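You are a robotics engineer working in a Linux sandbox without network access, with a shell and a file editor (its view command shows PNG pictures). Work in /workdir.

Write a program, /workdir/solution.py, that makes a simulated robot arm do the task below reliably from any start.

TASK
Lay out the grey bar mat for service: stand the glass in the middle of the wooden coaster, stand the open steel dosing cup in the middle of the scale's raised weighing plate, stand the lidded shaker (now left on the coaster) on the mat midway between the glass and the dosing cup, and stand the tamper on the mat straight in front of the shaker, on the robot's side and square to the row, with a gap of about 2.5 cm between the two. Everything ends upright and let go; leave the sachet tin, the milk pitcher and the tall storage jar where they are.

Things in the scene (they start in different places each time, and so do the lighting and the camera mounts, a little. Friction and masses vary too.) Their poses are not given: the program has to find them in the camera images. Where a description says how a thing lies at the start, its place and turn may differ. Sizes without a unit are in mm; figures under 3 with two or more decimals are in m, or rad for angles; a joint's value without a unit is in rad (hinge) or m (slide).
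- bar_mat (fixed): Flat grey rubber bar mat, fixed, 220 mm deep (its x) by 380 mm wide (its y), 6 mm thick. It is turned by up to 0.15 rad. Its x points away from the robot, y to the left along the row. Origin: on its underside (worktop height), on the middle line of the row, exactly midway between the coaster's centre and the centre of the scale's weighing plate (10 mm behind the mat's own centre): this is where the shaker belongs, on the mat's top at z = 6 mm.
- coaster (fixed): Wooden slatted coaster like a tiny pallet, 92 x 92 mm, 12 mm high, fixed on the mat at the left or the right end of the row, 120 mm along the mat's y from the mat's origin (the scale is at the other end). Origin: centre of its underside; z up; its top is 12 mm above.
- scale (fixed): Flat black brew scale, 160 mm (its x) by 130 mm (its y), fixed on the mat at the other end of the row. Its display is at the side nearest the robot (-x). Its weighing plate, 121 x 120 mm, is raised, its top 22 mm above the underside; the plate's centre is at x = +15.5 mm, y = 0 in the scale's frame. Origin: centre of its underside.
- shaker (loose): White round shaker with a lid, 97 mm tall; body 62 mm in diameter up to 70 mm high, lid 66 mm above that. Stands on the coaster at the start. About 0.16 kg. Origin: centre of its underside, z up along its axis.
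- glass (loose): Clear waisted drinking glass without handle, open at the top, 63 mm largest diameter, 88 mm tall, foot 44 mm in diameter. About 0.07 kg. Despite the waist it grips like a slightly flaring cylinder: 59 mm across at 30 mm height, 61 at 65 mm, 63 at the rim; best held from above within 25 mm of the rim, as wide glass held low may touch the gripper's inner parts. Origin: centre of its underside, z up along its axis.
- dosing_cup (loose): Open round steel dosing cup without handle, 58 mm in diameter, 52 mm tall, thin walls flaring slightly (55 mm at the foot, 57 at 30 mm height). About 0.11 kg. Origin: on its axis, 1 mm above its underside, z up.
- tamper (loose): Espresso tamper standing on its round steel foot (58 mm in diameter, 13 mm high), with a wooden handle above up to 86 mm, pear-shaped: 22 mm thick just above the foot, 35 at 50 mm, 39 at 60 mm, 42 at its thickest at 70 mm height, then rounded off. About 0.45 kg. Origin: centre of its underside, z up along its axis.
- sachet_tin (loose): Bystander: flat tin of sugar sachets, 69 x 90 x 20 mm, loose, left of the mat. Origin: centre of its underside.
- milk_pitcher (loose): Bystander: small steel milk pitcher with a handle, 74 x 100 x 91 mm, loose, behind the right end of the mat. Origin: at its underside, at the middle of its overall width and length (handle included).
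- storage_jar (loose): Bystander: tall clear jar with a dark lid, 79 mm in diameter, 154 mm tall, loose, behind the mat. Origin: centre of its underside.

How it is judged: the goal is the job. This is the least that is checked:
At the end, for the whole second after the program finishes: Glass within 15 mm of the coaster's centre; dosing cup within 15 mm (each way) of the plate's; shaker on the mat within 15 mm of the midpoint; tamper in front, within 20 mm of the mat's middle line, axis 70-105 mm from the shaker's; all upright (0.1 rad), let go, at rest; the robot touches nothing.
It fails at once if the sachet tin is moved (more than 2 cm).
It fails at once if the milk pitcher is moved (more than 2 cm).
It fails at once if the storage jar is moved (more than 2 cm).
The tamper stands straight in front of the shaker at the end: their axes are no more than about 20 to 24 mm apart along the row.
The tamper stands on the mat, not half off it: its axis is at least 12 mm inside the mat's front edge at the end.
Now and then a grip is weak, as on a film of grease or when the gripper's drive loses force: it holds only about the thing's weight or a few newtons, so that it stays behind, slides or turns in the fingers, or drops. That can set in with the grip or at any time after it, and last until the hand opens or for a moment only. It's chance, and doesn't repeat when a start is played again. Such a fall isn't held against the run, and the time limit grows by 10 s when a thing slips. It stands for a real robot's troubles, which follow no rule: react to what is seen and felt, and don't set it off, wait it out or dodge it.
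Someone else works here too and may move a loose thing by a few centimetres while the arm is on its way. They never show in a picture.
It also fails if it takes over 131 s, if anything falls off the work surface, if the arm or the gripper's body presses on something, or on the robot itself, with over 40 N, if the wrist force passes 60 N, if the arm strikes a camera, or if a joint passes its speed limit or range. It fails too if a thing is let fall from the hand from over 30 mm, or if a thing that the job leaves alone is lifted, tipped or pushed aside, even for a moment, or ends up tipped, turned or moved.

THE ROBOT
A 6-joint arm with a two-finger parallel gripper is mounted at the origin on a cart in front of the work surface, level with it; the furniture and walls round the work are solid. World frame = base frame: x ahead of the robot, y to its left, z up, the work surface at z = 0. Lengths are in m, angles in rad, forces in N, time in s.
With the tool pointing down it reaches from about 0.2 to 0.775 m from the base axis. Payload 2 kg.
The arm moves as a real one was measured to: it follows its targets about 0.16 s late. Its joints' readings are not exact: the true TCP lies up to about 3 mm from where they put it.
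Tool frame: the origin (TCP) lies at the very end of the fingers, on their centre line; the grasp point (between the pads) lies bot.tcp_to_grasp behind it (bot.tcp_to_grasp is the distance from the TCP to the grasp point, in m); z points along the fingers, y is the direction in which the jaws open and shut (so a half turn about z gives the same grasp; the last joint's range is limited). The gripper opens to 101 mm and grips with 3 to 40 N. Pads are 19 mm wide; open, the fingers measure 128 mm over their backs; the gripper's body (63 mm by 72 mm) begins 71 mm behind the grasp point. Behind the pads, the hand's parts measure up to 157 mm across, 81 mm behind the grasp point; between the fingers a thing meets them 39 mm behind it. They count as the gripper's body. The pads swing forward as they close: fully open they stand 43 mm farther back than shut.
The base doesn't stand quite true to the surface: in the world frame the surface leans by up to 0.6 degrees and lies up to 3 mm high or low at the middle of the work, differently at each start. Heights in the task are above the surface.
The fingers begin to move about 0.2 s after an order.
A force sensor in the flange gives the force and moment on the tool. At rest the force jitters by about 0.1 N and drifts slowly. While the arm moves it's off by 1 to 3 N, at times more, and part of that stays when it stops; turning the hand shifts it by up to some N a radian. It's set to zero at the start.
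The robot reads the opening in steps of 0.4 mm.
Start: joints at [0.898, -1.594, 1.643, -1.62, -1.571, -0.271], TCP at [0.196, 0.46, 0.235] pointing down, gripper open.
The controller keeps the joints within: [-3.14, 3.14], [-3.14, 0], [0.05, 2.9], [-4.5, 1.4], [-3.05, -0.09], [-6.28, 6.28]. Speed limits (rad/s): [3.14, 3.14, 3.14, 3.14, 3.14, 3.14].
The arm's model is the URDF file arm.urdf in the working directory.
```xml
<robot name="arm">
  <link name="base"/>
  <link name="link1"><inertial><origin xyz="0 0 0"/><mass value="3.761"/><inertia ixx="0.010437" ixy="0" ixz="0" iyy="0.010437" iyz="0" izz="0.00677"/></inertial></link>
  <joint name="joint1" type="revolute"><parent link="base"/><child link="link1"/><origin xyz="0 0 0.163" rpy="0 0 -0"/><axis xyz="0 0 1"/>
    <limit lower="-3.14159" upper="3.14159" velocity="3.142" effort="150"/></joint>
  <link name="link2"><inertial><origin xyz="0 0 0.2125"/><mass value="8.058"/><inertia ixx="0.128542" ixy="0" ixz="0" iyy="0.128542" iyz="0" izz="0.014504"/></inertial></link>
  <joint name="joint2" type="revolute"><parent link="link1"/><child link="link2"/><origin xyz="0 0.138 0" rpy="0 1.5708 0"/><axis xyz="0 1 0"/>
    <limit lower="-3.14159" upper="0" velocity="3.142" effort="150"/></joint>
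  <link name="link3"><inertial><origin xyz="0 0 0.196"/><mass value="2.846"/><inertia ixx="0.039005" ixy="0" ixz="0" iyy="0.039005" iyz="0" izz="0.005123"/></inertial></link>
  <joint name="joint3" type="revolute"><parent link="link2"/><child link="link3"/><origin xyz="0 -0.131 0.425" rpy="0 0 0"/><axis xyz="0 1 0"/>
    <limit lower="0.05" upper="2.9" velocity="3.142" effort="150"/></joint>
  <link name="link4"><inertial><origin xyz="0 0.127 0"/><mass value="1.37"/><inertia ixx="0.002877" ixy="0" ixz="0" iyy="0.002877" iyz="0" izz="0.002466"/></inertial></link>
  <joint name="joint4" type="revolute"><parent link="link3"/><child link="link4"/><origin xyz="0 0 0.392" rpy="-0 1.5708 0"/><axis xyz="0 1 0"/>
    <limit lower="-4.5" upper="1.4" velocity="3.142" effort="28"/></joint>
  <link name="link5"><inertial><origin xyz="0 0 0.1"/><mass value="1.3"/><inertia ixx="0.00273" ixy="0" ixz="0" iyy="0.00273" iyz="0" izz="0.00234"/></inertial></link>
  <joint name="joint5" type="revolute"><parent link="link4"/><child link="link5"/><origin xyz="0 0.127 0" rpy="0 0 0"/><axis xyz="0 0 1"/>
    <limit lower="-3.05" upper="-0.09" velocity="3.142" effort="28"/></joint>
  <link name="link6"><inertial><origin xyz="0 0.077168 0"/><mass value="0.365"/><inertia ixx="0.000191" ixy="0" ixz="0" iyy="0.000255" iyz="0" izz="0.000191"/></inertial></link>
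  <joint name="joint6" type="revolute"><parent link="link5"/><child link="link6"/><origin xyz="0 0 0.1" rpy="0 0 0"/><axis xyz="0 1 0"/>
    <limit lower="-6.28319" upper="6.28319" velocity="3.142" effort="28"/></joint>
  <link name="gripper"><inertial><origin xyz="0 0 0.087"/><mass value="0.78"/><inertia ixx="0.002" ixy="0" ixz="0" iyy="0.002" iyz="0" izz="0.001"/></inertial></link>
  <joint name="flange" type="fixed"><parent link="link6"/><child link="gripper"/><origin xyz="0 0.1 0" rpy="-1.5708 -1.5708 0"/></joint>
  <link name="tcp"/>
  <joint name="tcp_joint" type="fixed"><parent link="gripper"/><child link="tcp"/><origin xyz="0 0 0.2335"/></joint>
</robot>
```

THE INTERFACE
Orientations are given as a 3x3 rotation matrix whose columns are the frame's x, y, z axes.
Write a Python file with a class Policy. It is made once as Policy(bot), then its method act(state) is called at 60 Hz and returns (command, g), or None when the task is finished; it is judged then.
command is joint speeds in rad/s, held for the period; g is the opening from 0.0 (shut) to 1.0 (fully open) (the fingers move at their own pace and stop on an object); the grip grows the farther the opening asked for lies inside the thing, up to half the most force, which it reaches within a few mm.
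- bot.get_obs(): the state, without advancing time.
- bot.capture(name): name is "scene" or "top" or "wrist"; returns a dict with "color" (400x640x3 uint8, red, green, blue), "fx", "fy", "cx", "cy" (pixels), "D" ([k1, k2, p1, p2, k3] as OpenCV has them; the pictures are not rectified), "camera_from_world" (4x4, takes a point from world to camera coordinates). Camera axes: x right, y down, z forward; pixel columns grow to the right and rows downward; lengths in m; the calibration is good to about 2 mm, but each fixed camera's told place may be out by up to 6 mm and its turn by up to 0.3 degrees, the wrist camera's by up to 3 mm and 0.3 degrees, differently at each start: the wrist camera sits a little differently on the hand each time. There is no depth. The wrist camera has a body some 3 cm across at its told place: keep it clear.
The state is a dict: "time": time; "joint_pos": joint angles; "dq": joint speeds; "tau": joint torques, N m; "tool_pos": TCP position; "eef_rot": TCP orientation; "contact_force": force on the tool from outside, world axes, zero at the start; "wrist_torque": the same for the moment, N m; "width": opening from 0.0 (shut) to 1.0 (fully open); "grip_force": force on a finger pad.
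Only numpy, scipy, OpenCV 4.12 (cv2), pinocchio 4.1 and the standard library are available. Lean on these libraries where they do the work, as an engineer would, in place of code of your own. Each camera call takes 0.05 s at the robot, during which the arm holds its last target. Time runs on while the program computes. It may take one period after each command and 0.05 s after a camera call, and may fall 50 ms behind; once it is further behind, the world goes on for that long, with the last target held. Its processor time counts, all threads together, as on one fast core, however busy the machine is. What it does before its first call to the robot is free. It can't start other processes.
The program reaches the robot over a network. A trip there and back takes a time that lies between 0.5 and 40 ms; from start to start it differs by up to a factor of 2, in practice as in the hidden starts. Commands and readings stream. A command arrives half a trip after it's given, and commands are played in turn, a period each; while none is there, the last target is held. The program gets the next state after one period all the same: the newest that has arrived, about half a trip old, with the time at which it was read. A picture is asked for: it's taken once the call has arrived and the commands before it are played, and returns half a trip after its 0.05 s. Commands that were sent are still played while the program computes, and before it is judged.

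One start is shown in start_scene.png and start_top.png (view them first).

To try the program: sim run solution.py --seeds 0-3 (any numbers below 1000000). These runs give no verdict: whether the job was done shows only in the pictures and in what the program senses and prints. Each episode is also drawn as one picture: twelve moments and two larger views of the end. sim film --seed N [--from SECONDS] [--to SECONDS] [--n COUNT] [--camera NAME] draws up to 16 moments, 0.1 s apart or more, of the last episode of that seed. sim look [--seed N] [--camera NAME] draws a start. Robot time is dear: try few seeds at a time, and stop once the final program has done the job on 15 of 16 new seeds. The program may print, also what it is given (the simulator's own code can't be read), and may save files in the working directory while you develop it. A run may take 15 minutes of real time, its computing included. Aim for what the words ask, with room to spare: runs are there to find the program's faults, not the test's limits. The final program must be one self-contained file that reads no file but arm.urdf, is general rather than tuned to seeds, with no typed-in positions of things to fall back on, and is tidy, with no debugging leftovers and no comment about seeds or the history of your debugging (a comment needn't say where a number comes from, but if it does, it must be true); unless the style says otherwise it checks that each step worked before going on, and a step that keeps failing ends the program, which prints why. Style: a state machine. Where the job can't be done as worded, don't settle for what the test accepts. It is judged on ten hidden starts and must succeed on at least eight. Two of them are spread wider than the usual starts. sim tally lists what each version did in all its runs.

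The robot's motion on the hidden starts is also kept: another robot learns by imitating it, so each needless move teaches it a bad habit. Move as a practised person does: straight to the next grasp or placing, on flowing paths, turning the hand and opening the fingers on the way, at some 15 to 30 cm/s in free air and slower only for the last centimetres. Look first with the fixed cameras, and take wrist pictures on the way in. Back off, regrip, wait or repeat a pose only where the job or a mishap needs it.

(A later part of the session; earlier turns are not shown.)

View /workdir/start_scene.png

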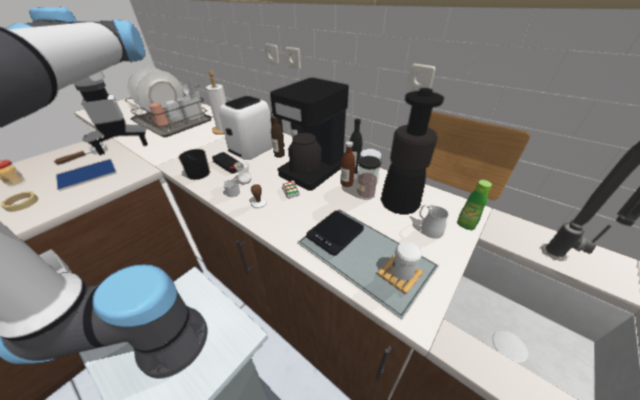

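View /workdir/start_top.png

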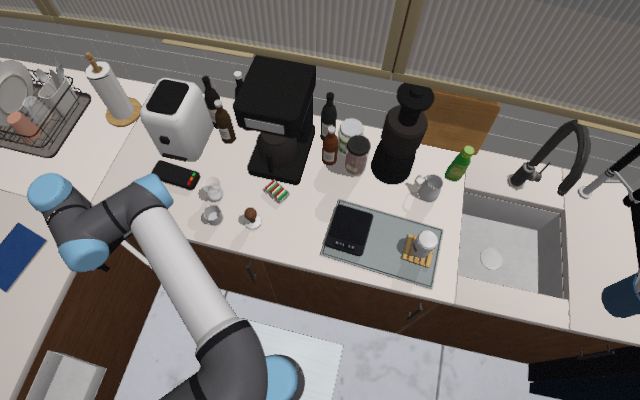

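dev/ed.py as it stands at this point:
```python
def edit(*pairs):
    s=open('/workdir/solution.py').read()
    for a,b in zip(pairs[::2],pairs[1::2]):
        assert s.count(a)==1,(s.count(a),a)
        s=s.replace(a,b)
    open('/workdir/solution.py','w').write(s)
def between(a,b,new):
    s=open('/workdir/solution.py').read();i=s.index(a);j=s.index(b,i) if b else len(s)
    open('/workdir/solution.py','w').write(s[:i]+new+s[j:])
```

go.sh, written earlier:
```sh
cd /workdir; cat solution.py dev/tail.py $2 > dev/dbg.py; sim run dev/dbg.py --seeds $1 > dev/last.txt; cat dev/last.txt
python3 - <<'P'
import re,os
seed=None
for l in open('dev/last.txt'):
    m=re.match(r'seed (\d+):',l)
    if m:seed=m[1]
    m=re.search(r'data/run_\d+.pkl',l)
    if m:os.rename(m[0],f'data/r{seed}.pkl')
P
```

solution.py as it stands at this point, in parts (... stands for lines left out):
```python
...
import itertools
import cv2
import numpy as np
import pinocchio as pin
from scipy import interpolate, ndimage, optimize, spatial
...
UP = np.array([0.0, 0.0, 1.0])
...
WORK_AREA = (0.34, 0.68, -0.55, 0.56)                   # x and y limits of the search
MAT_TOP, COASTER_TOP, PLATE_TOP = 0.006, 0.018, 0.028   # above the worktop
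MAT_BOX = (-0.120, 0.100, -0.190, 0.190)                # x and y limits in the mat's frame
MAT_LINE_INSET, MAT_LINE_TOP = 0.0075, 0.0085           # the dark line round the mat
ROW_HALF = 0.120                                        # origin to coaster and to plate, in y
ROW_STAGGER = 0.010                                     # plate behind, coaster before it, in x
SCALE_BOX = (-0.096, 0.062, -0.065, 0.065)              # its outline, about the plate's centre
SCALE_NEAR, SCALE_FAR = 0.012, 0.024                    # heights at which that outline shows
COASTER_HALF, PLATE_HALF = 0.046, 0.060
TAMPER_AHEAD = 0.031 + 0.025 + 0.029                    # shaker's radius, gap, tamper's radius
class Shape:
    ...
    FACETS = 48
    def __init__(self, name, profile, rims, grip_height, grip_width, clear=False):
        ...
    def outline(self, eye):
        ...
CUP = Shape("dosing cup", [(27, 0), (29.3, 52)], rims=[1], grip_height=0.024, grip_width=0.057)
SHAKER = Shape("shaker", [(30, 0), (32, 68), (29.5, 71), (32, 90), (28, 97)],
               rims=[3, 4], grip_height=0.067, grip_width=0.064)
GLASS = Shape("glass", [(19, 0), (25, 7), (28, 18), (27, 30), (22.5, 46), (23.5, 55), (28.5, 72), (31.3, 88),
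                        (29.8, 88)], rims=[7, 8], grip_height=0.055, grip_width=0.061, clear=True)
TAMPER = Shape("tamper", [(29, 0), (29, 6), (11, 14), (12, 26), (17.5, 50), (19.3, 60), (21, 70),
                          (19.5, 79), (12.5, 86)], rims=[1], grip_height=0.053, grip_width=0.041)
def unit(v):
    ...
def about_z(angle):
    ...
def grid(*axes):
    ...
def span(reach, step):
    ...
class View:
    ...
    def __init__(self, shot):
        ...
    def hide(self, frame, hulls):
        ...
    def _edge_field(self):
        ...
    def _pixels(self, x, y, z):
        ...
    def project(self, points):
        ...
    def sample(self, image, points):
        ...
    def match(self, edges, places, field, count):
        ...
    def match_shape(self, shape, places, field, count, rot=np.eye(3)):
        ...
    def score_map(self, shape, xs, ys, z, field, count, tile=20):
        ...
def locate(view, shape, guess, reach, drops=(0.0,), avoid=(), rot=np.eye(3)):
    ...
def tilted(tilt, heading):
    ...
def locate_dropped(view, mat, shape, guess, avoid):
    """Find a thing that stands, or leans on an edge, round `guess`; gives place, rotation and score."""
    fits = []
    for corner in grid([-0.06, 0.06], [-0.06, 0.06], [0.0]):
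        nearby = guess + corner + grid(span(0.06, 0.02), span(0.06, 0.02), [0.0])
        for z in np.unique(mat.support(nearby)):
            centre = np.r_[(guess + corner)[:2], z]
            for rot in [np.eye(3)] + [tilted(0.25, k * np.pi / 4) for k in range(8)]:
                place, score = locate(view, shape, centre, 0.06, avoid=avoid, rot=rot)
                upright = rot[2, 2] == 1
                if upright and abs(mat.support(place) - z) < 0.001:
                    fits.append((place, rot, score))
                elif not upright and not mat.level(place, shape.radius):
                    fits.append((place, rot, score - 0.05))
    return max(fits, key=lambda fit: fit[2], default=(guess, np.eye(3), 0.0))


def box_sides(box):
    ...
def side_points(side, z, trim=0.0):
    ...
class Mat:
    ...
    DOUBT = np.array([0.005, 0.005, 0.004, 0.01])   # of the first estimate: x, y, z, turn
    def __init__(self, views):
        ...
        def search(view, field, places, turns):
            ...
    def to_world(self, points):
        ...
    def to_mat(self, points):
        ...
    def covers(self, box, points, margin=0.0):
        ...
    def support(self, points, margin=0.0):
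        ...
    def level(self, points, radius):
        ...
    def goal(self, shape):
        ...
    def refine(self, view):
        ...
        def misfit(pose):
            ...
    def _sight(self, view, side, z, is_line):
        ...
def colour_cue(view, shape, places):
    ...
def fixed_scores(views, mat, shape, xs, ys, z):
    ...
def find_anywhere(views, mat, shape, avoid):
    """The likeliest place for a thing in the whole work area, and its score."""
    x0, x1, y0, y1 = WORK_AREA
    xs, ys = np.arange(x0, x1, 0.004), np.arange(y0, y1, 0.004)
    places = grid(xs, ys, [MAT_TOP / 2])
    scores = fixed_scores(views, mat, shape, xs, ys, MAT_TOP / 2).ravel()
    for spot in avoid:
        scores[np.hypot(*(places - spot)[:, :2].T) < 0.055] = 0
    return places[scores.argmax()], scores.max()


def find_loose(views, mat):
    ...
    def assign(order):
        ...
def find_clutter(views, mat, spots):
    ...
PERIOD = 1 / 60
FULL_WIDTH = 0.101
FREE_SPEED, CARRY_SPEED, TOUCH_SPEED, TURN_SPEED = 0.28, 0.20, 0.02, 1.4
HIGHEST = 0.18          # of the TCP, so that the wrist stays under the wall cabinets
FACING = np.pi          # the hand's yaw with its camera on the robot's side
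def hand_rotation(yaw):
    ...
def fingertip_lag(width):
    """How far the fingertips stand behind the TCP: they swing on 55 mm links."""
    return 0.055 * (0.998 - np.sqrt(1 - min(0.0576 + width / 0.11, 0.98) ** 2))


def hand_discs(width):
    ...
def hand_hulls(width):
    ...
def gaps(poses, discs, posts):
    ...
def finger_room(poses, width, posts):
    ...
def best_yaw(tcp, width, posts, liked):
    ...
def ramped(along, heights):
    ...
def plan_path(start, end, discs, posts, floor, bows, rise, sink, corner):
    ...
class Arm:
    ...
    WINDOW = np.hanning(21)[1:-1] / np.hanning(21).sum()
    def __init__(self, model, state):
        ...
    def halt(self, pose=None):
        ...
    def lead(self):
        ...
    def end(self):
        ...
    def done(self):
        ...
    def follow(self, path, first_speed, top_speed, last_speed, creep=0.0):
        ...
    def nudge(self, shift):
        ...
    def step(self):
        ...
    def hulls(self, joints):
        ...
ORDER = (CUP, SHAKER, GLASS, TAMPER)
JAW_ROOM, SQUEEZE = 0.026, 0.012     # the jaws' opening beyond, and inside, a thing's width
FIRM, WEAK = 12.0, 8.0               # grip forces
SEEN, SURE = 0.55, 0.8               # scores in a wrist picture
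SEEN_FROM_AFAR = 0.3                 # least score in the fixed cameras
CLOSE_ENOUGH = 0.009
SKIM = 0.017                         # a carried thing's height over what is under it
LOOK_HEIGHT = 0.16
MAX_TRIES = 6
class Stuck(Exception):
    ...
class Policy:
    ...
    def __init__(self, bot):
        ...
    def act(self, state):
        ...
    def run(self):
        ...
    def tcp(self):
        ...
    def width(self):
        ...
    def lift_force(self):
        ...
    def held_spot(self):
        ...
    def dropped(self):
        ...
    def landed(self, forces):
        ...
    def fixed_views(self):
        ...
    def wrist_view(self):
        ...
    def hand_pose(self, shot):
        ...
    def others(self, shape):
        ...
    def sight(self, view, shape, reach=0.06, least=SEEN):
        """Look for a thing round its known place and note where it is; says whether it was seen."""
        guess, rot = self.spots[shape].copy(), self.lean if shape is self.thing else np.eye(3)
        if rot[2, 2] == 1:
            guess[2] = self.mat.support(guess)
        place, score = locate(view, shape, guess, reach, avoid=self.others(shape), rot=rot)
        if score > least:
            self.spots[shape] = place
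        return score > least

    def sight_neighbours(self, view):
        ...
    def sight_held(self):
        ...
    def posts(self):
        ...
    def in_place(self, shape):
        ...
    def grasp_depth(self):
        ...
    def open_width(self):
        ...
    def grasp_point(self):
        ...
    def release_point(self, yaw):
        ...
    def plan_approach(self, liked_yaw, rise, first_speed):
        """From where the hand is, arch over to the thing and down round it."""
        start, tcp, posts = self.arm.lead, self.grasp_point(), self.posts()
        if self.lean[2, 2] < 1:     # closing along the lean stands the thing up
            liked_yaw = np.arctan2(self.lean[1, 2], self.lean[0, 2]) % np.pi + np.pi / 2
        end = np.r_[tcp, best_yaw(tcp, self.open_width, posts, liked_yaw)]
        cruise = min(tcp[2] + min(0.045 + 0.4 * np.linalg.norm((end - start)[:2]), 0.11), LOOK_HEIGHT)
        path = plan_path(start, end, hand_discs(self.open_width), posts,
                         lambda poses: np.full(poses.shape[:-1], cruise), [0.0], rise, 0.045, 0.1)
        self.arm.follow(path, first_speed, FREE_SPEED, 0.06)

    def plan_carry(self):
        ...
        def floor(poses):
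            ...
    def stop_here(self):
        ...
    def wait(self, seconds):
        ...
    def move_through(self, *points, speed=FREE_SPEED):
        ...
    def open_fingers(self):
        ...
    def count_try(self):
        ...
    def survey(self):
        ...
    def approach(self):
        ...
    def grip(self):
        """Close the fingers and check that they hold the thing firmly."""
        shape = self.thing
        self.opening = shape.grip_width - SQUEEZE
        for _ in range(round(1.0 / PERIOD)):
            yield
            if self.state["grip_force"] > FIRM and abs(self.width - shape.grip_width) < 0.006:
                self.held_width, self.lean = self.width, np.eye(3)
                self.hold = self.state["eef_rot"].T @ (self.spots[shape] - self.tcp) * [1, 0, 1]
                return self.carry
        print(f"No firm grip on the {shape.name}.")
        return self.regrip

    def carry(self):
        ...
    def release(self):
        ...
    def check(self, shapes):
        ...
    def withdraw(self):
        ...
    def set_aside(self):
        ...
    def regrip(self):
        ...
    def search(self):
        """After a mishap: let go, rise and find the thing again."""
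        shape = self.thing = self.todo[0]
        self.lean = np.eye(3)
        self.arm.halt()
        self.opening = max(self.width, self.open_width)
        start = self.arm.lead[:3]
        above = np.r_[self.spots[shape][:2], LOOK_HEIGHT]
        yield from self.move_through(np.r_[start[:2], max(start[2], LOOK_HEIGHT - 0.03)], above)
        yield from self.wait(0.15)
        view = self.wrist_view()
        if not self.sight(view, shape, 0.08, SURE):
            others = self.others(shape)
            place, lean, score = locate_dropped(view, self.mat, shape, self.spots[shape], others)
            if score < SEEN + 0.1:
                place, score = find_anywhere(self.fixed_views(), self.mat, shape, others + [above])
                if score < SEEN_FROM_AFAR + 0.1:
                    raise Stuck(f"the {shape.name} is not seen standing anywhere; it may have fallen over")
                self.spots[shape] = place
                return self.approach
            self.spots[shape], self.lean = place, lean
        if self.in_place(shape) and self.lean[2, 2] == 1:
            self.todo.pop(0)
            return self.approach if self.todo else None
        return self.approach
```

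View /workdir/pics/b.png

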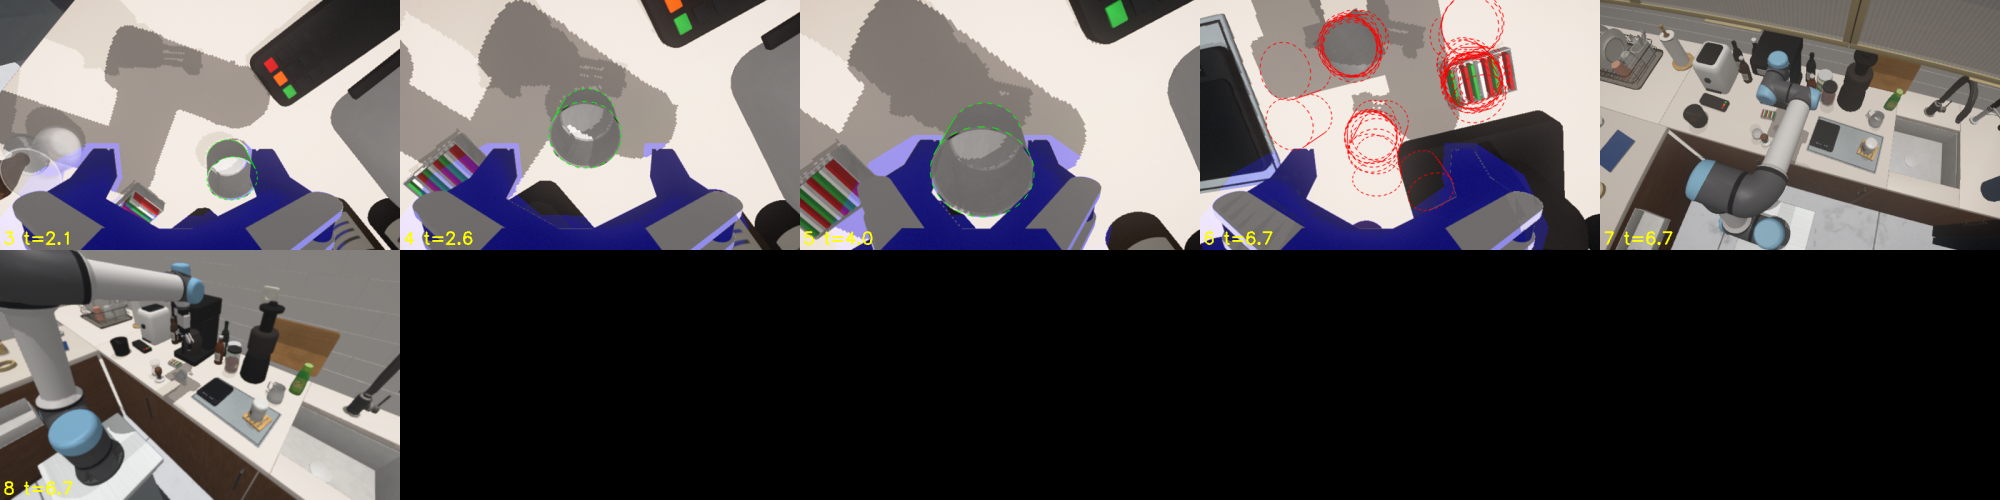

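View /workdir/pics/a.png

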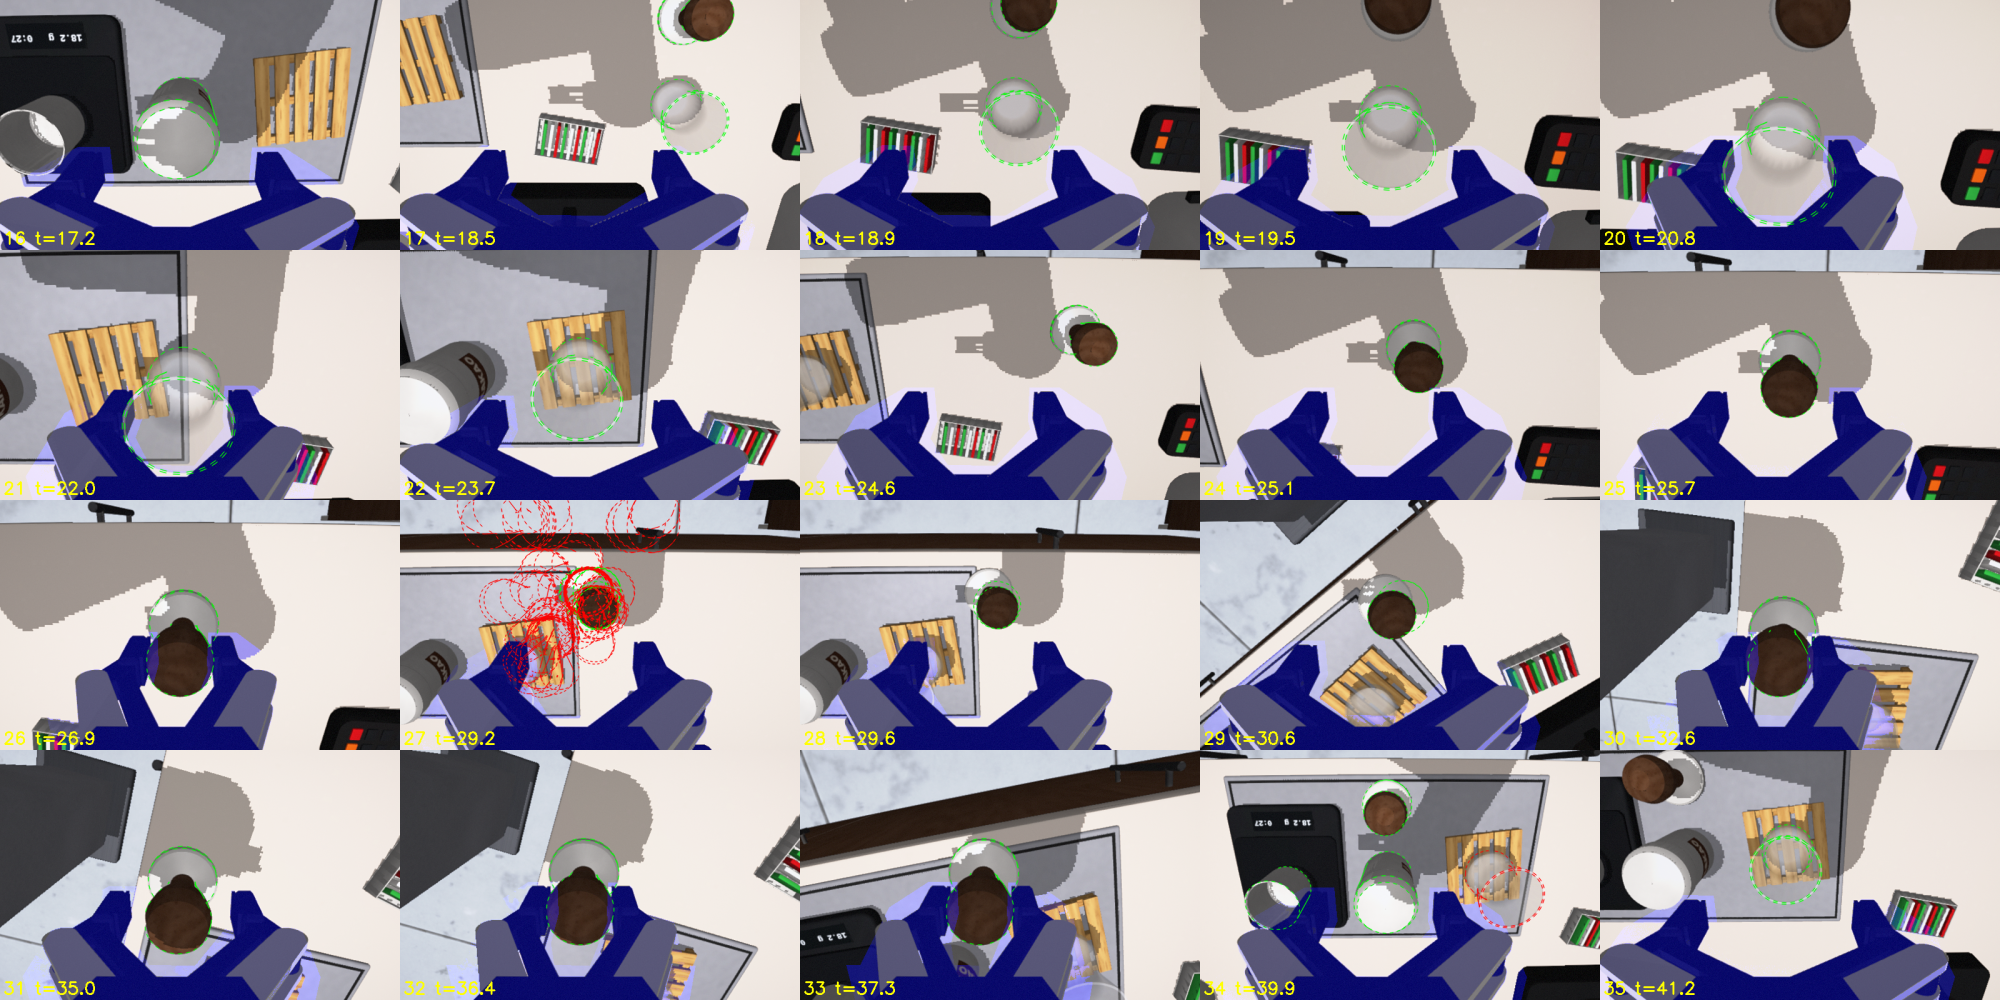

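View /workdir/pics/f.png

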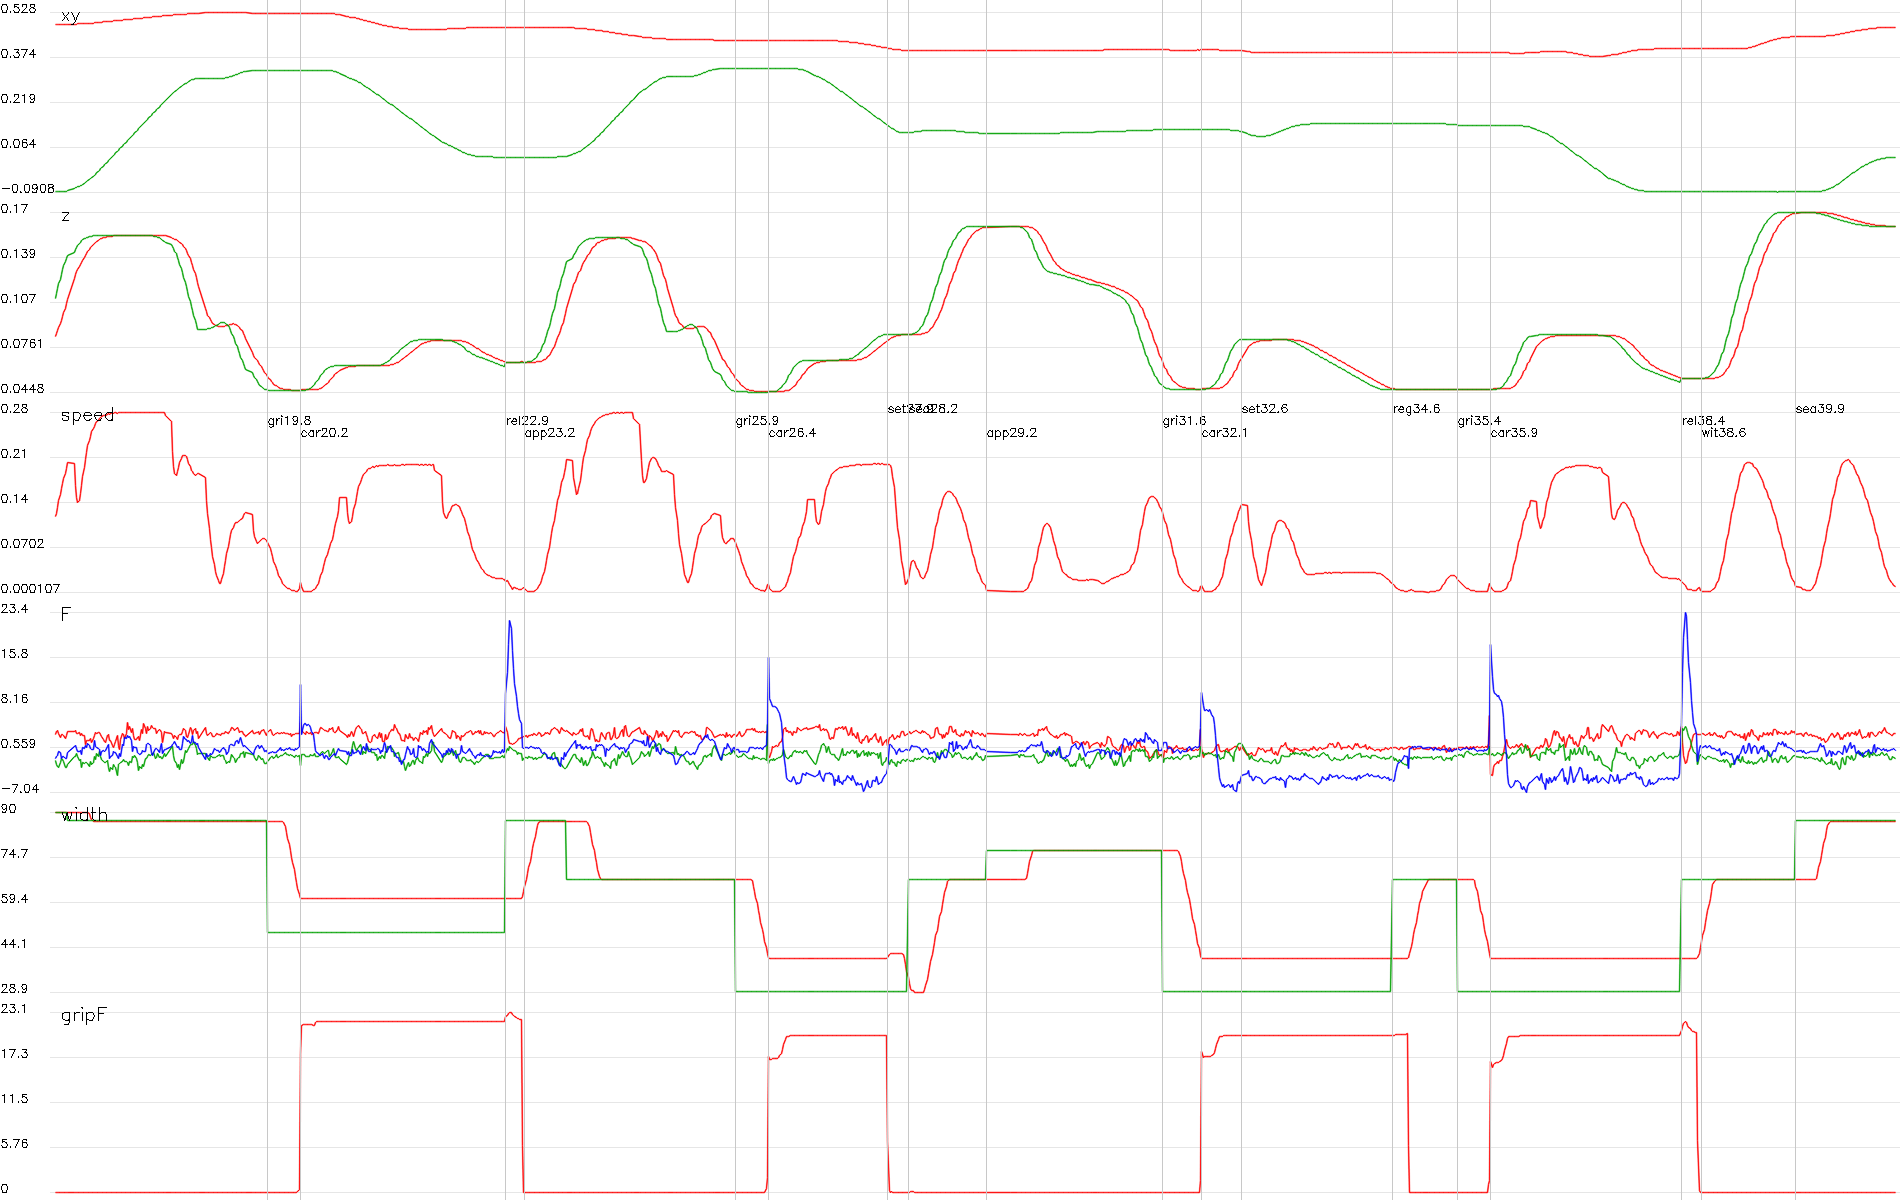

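```bash
cd /workdir/dev; python3 - <<'E'
from ed import *
edit('''    return max(fits, key=lambda fit: fit[2], default=(guess, np.eye(3), 0.0))
''','''    place, rot, score = max(fits, key=lambda fit: fit[2], default=(guess, np.eye(3), 0.0))
    if not mat.level(place, shape.radius):
        top = place + rot[:, 2] * shape.height
        rots = [tilted(tilt, k * np.pi / 8) for tilt in (0.1, 0.2, 0.3) for k in range(16)] + [np.eye(3)]
        fits = [(*locate(view, shape, top - r[:, 2] * shape.height, 0.005, rot=r), r) for r in rots]
        place, score, rot = max(fits, key=lambda fit: fit[1])
    return place, rot, score
''',
'''        if score > least:
            self.spots[shape] = place
        return score > least
''','''        unmoved = np.linalg.norm((place - guess)[:2]) < 0.004
        seen = score > (least - 0.15 if unmoved else least)
        if seen:
            self.spots[shape] = place
        return seen
''',
"if self.lean[2, 2] < 1:     # closing","if self.lean[2, 2] < 0.99:  # closing",
'''                self.held_width, self.lean = self.width, np.eye(3)
                self.hold = self.state["eef_rot"].T @ (self.spots[shape] - self.tcp) * [1, 0, 1]
''','''                off = self.state["eef_rot"].T @ (self.grasp_point() - self.tcp)
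                self.hold = np.array([off[0], 0.0, off[2] + self.grasp_depth])
                self.held_width, self.lean = self.width, np.eye(3)
''',
"                place, score = find_anywhere(self.fixed_views(), self.mat, shape, others + [above])\n",
"                avoid = [*others, above, *self.clutter[self.clutter[:, 3] > 0.05, :3]]\n                place, score = find_anywhere(self.fixed_views(), self.mat, shape, avoid)\n",
'''    for spot in avoid:
        scores[np.hypot(*(places - spot)[:, :2].T) < 0.055] = 0
''','''    scores[spatial.cKDTree(np.array(avoid)[:, :2]).query(places[:, :2])[0] < 0.055] = 0
''',
"behind the TCP: they swing on 55 mm links.","behind the TCP, modelled as a swing on 55 mm links.",
)
E
cd ..; bash dev/go.sh 200-207
```

```text
seed 200: ran (27.25 s, 0.28 s of it while the program computed)
  peaks (forces smoothed over 0.04 s; joint_speed as a share of its limit): {'wrist_N': 17.31, 'joint_speed': 0.53}
  printed:
    finished
    mat [ 0.5372 -0.1344 -0.     -0.0914] d [-0.0023 -0.0042 -0.      0.0036]
    err mm {'tam': [-0.8, -0.8, -4.0], 'dos': [2.1, -3.4, 0.0], 'gla': [-0.6, 1.1, 0.0], 'sha': [0.8, -0.8, -1.0]}
    data/run_3572450774.pkl
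seed 201: ran (31.23 s, 0.33 s of it while the program computed)
  peaks (forces smoothed over 0.04 s; joint_speed as a share of its limit): {'wrist_N': 22.99, 'joint_speed': 0.62}
  printed:
    The grip on the shaker has gone weak.
      t=10.57 set_aside
      t=11.29 regrip
    finished
    mat [ 0.5064 -0.219  -0.005   0.021 ] d [ 0.0004 -0.005  -0.005   0.001 ]
    err mm {'tam': [-0.7, -0.0, -4.0], 'dos': [-0.5, -0.9, 0.0], 'gla': [2.1, 0.5, 0.0], 'sha': [0.2, -0.0, -2.0]}
    data/run_3583833053.pkl
seed 202: ran (27.66 s, 0.33 s of it while the program computed)
  peaks (forces smoothed over 0.04 s; joint_speed as a share of its limit): {'wrist_N': 19.53, 'joint_speed': 0.5}
  printed:
    finished
    mat [ 0.4901 -0.1908 -0.0041 -0.1503] d [ 0.0008 -0.0045 -0.0041 -0.0053]
    err mm {'tam': [-0.3, -0.3, 0.0], 'dos': [2.6, 6.5, 0.0], 'gla': [2.2, -0.6, 0.0], 'sha': [-0.1, 0.9, 0.0]}
    data/run_3568983820.pkl
seed 203: ran (33.82 s, 0.27 s of it while the program computed)
  peaks (forces smoothed over 0.04 s; joint_speed as a share of its limit): {'wrist_N': 27.41, 'joint_speed': 0.57}; upsets: ['glass was moved 23 mm at 2.3 s']
  printed:
    The grip on the glass has gone weak.
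      t=16.08 set_aside
      t=17.65 regrip
    The tamper is sliding in the fingers.
      t=25.52 set_aside
      t=26.21 regrip
    finished
    mat [ 0.5558 -0.1576 -0.0007 -0.0823] d [-0.0064 -0.0076 -0.0007 -0.0023]
    err mm {'tam': [-1.0, -0.6, 0.0], 'gla': [1.2, 0.5, 0.0], 'dos': [1.5, -3.3, 0.0], 'sha': [-0.3, -0.7, 0.0]}
    data/run_3606512234.pkl
seed 204: ran (26.97 s, 0.35 s of it while the program computed)
  peaks (forces smoothed over 0.04 s; joint_speed as a share of its limit): {'wrist_N': 17.71, 'joint_speed': 0.47}
  printed:
    finished
    mat [ 0.5474 -0.1862 -0.0004 -0.1089] d [-0.0036 -0.0014 -0.0004  0.0061]
    err mm {'tam': [-0.0, -0.7, -3.0], 'dos': [1.2, -1.8, 0.0], 'gla': [1.4, -1.9, 0.0], 'sha': [-0.7, -0.4, 0.0]}
    data/run_3632784077.pkl
seed 205: ran (30.16 s, 0.47 s of it while the program computed)
  peaks (forces smoothed over 0.04 s; joint_speed as a share of its limit): {'wrist_N': 17.82, 'joint_speed': 0.56}; upsets: ['glass was moved 21 mm at 2.2 s']
  printed:
    finished
    mat [ 0.5353 -0.2473 -0.     -0.0949] d [-0.0065 -0.005  -0.     -0.0049]
    err mm {'tam': [-1.2, 0.9, -2.0], 'gla': [1.9, 0.4, 0.0], 'dos': [0.0, -0.4, 2.0], 'sha': [0.5, 0.0, -1.0]}
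    data/run_3656414671.pkl
seed 206: ran (30.16 s, 0.33 s of it while the program computed)
  peaks (forces smoothed over 0.04 s; joint_speed as a share of its limit): {'wrist_N': 17.24, 'joint_speed': 0.58}; upsets: ['glass was moved 22 mm at 2.2 s']
  printed:
    finished
    mat [ 0.5671 -0.2238 -0.0035  0.0843] d [ 0.0043 -0.0033 -0.0035 -0.0007]
    err mm {'tam': [-0.6, -0.8, -3.0], 'dos': [2.5, -3.4, -2.0], 'gla': [0.2, 0.9, 0.0], 'sha': [0.0, -0.4, 0.0]}
    data/run_3659401058.pkl
seed 207: ran (29.87 s, 0.41 s of it while the program computed)
  peaks (forces smoothed over 0.04 s; joint_speed as a share of its limit): {'wrist_N': 20.38, 'joint_speed': 0.54}; upsets: ['glass was moved 16 mm at 1.6 s']
  printed:
    finished
    mat [ 0.4809 -0.2469  0.0021  0.0201] d [-0.0056 -0.0029  0.0021 -0.0049]
    err mm {'tam': [0.7, -0.1, 0.0], 'dos': [0.5, 0.4, 3.0], 'gla': [-2.6, -1.1, -1.0], 'sha': [-0.0, -0.4, 0.0]}
    data/run_3681894441.pkl
seed 200 drawn, picture: /workdir/pics/film_90_200.png
seed 201 drawn, picture: /workdir/pics/film_90_201.png
seed 202 drawn, picture: /workdir/pics/film_90_202.png
seed 203 drawn, picture: /workdir/pics/film_90_203.png
seed 204 drawn, picture: /workdir/pics/film_90_204.png
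seed 205 drawn, picture: /workdir/pics/film_90_205.png
seed 206 drawn, picture: /workdir/pics/film_90_206.png
seed 207 drawn, picture: /workdir/pics/film_90_207.png
8 run
```

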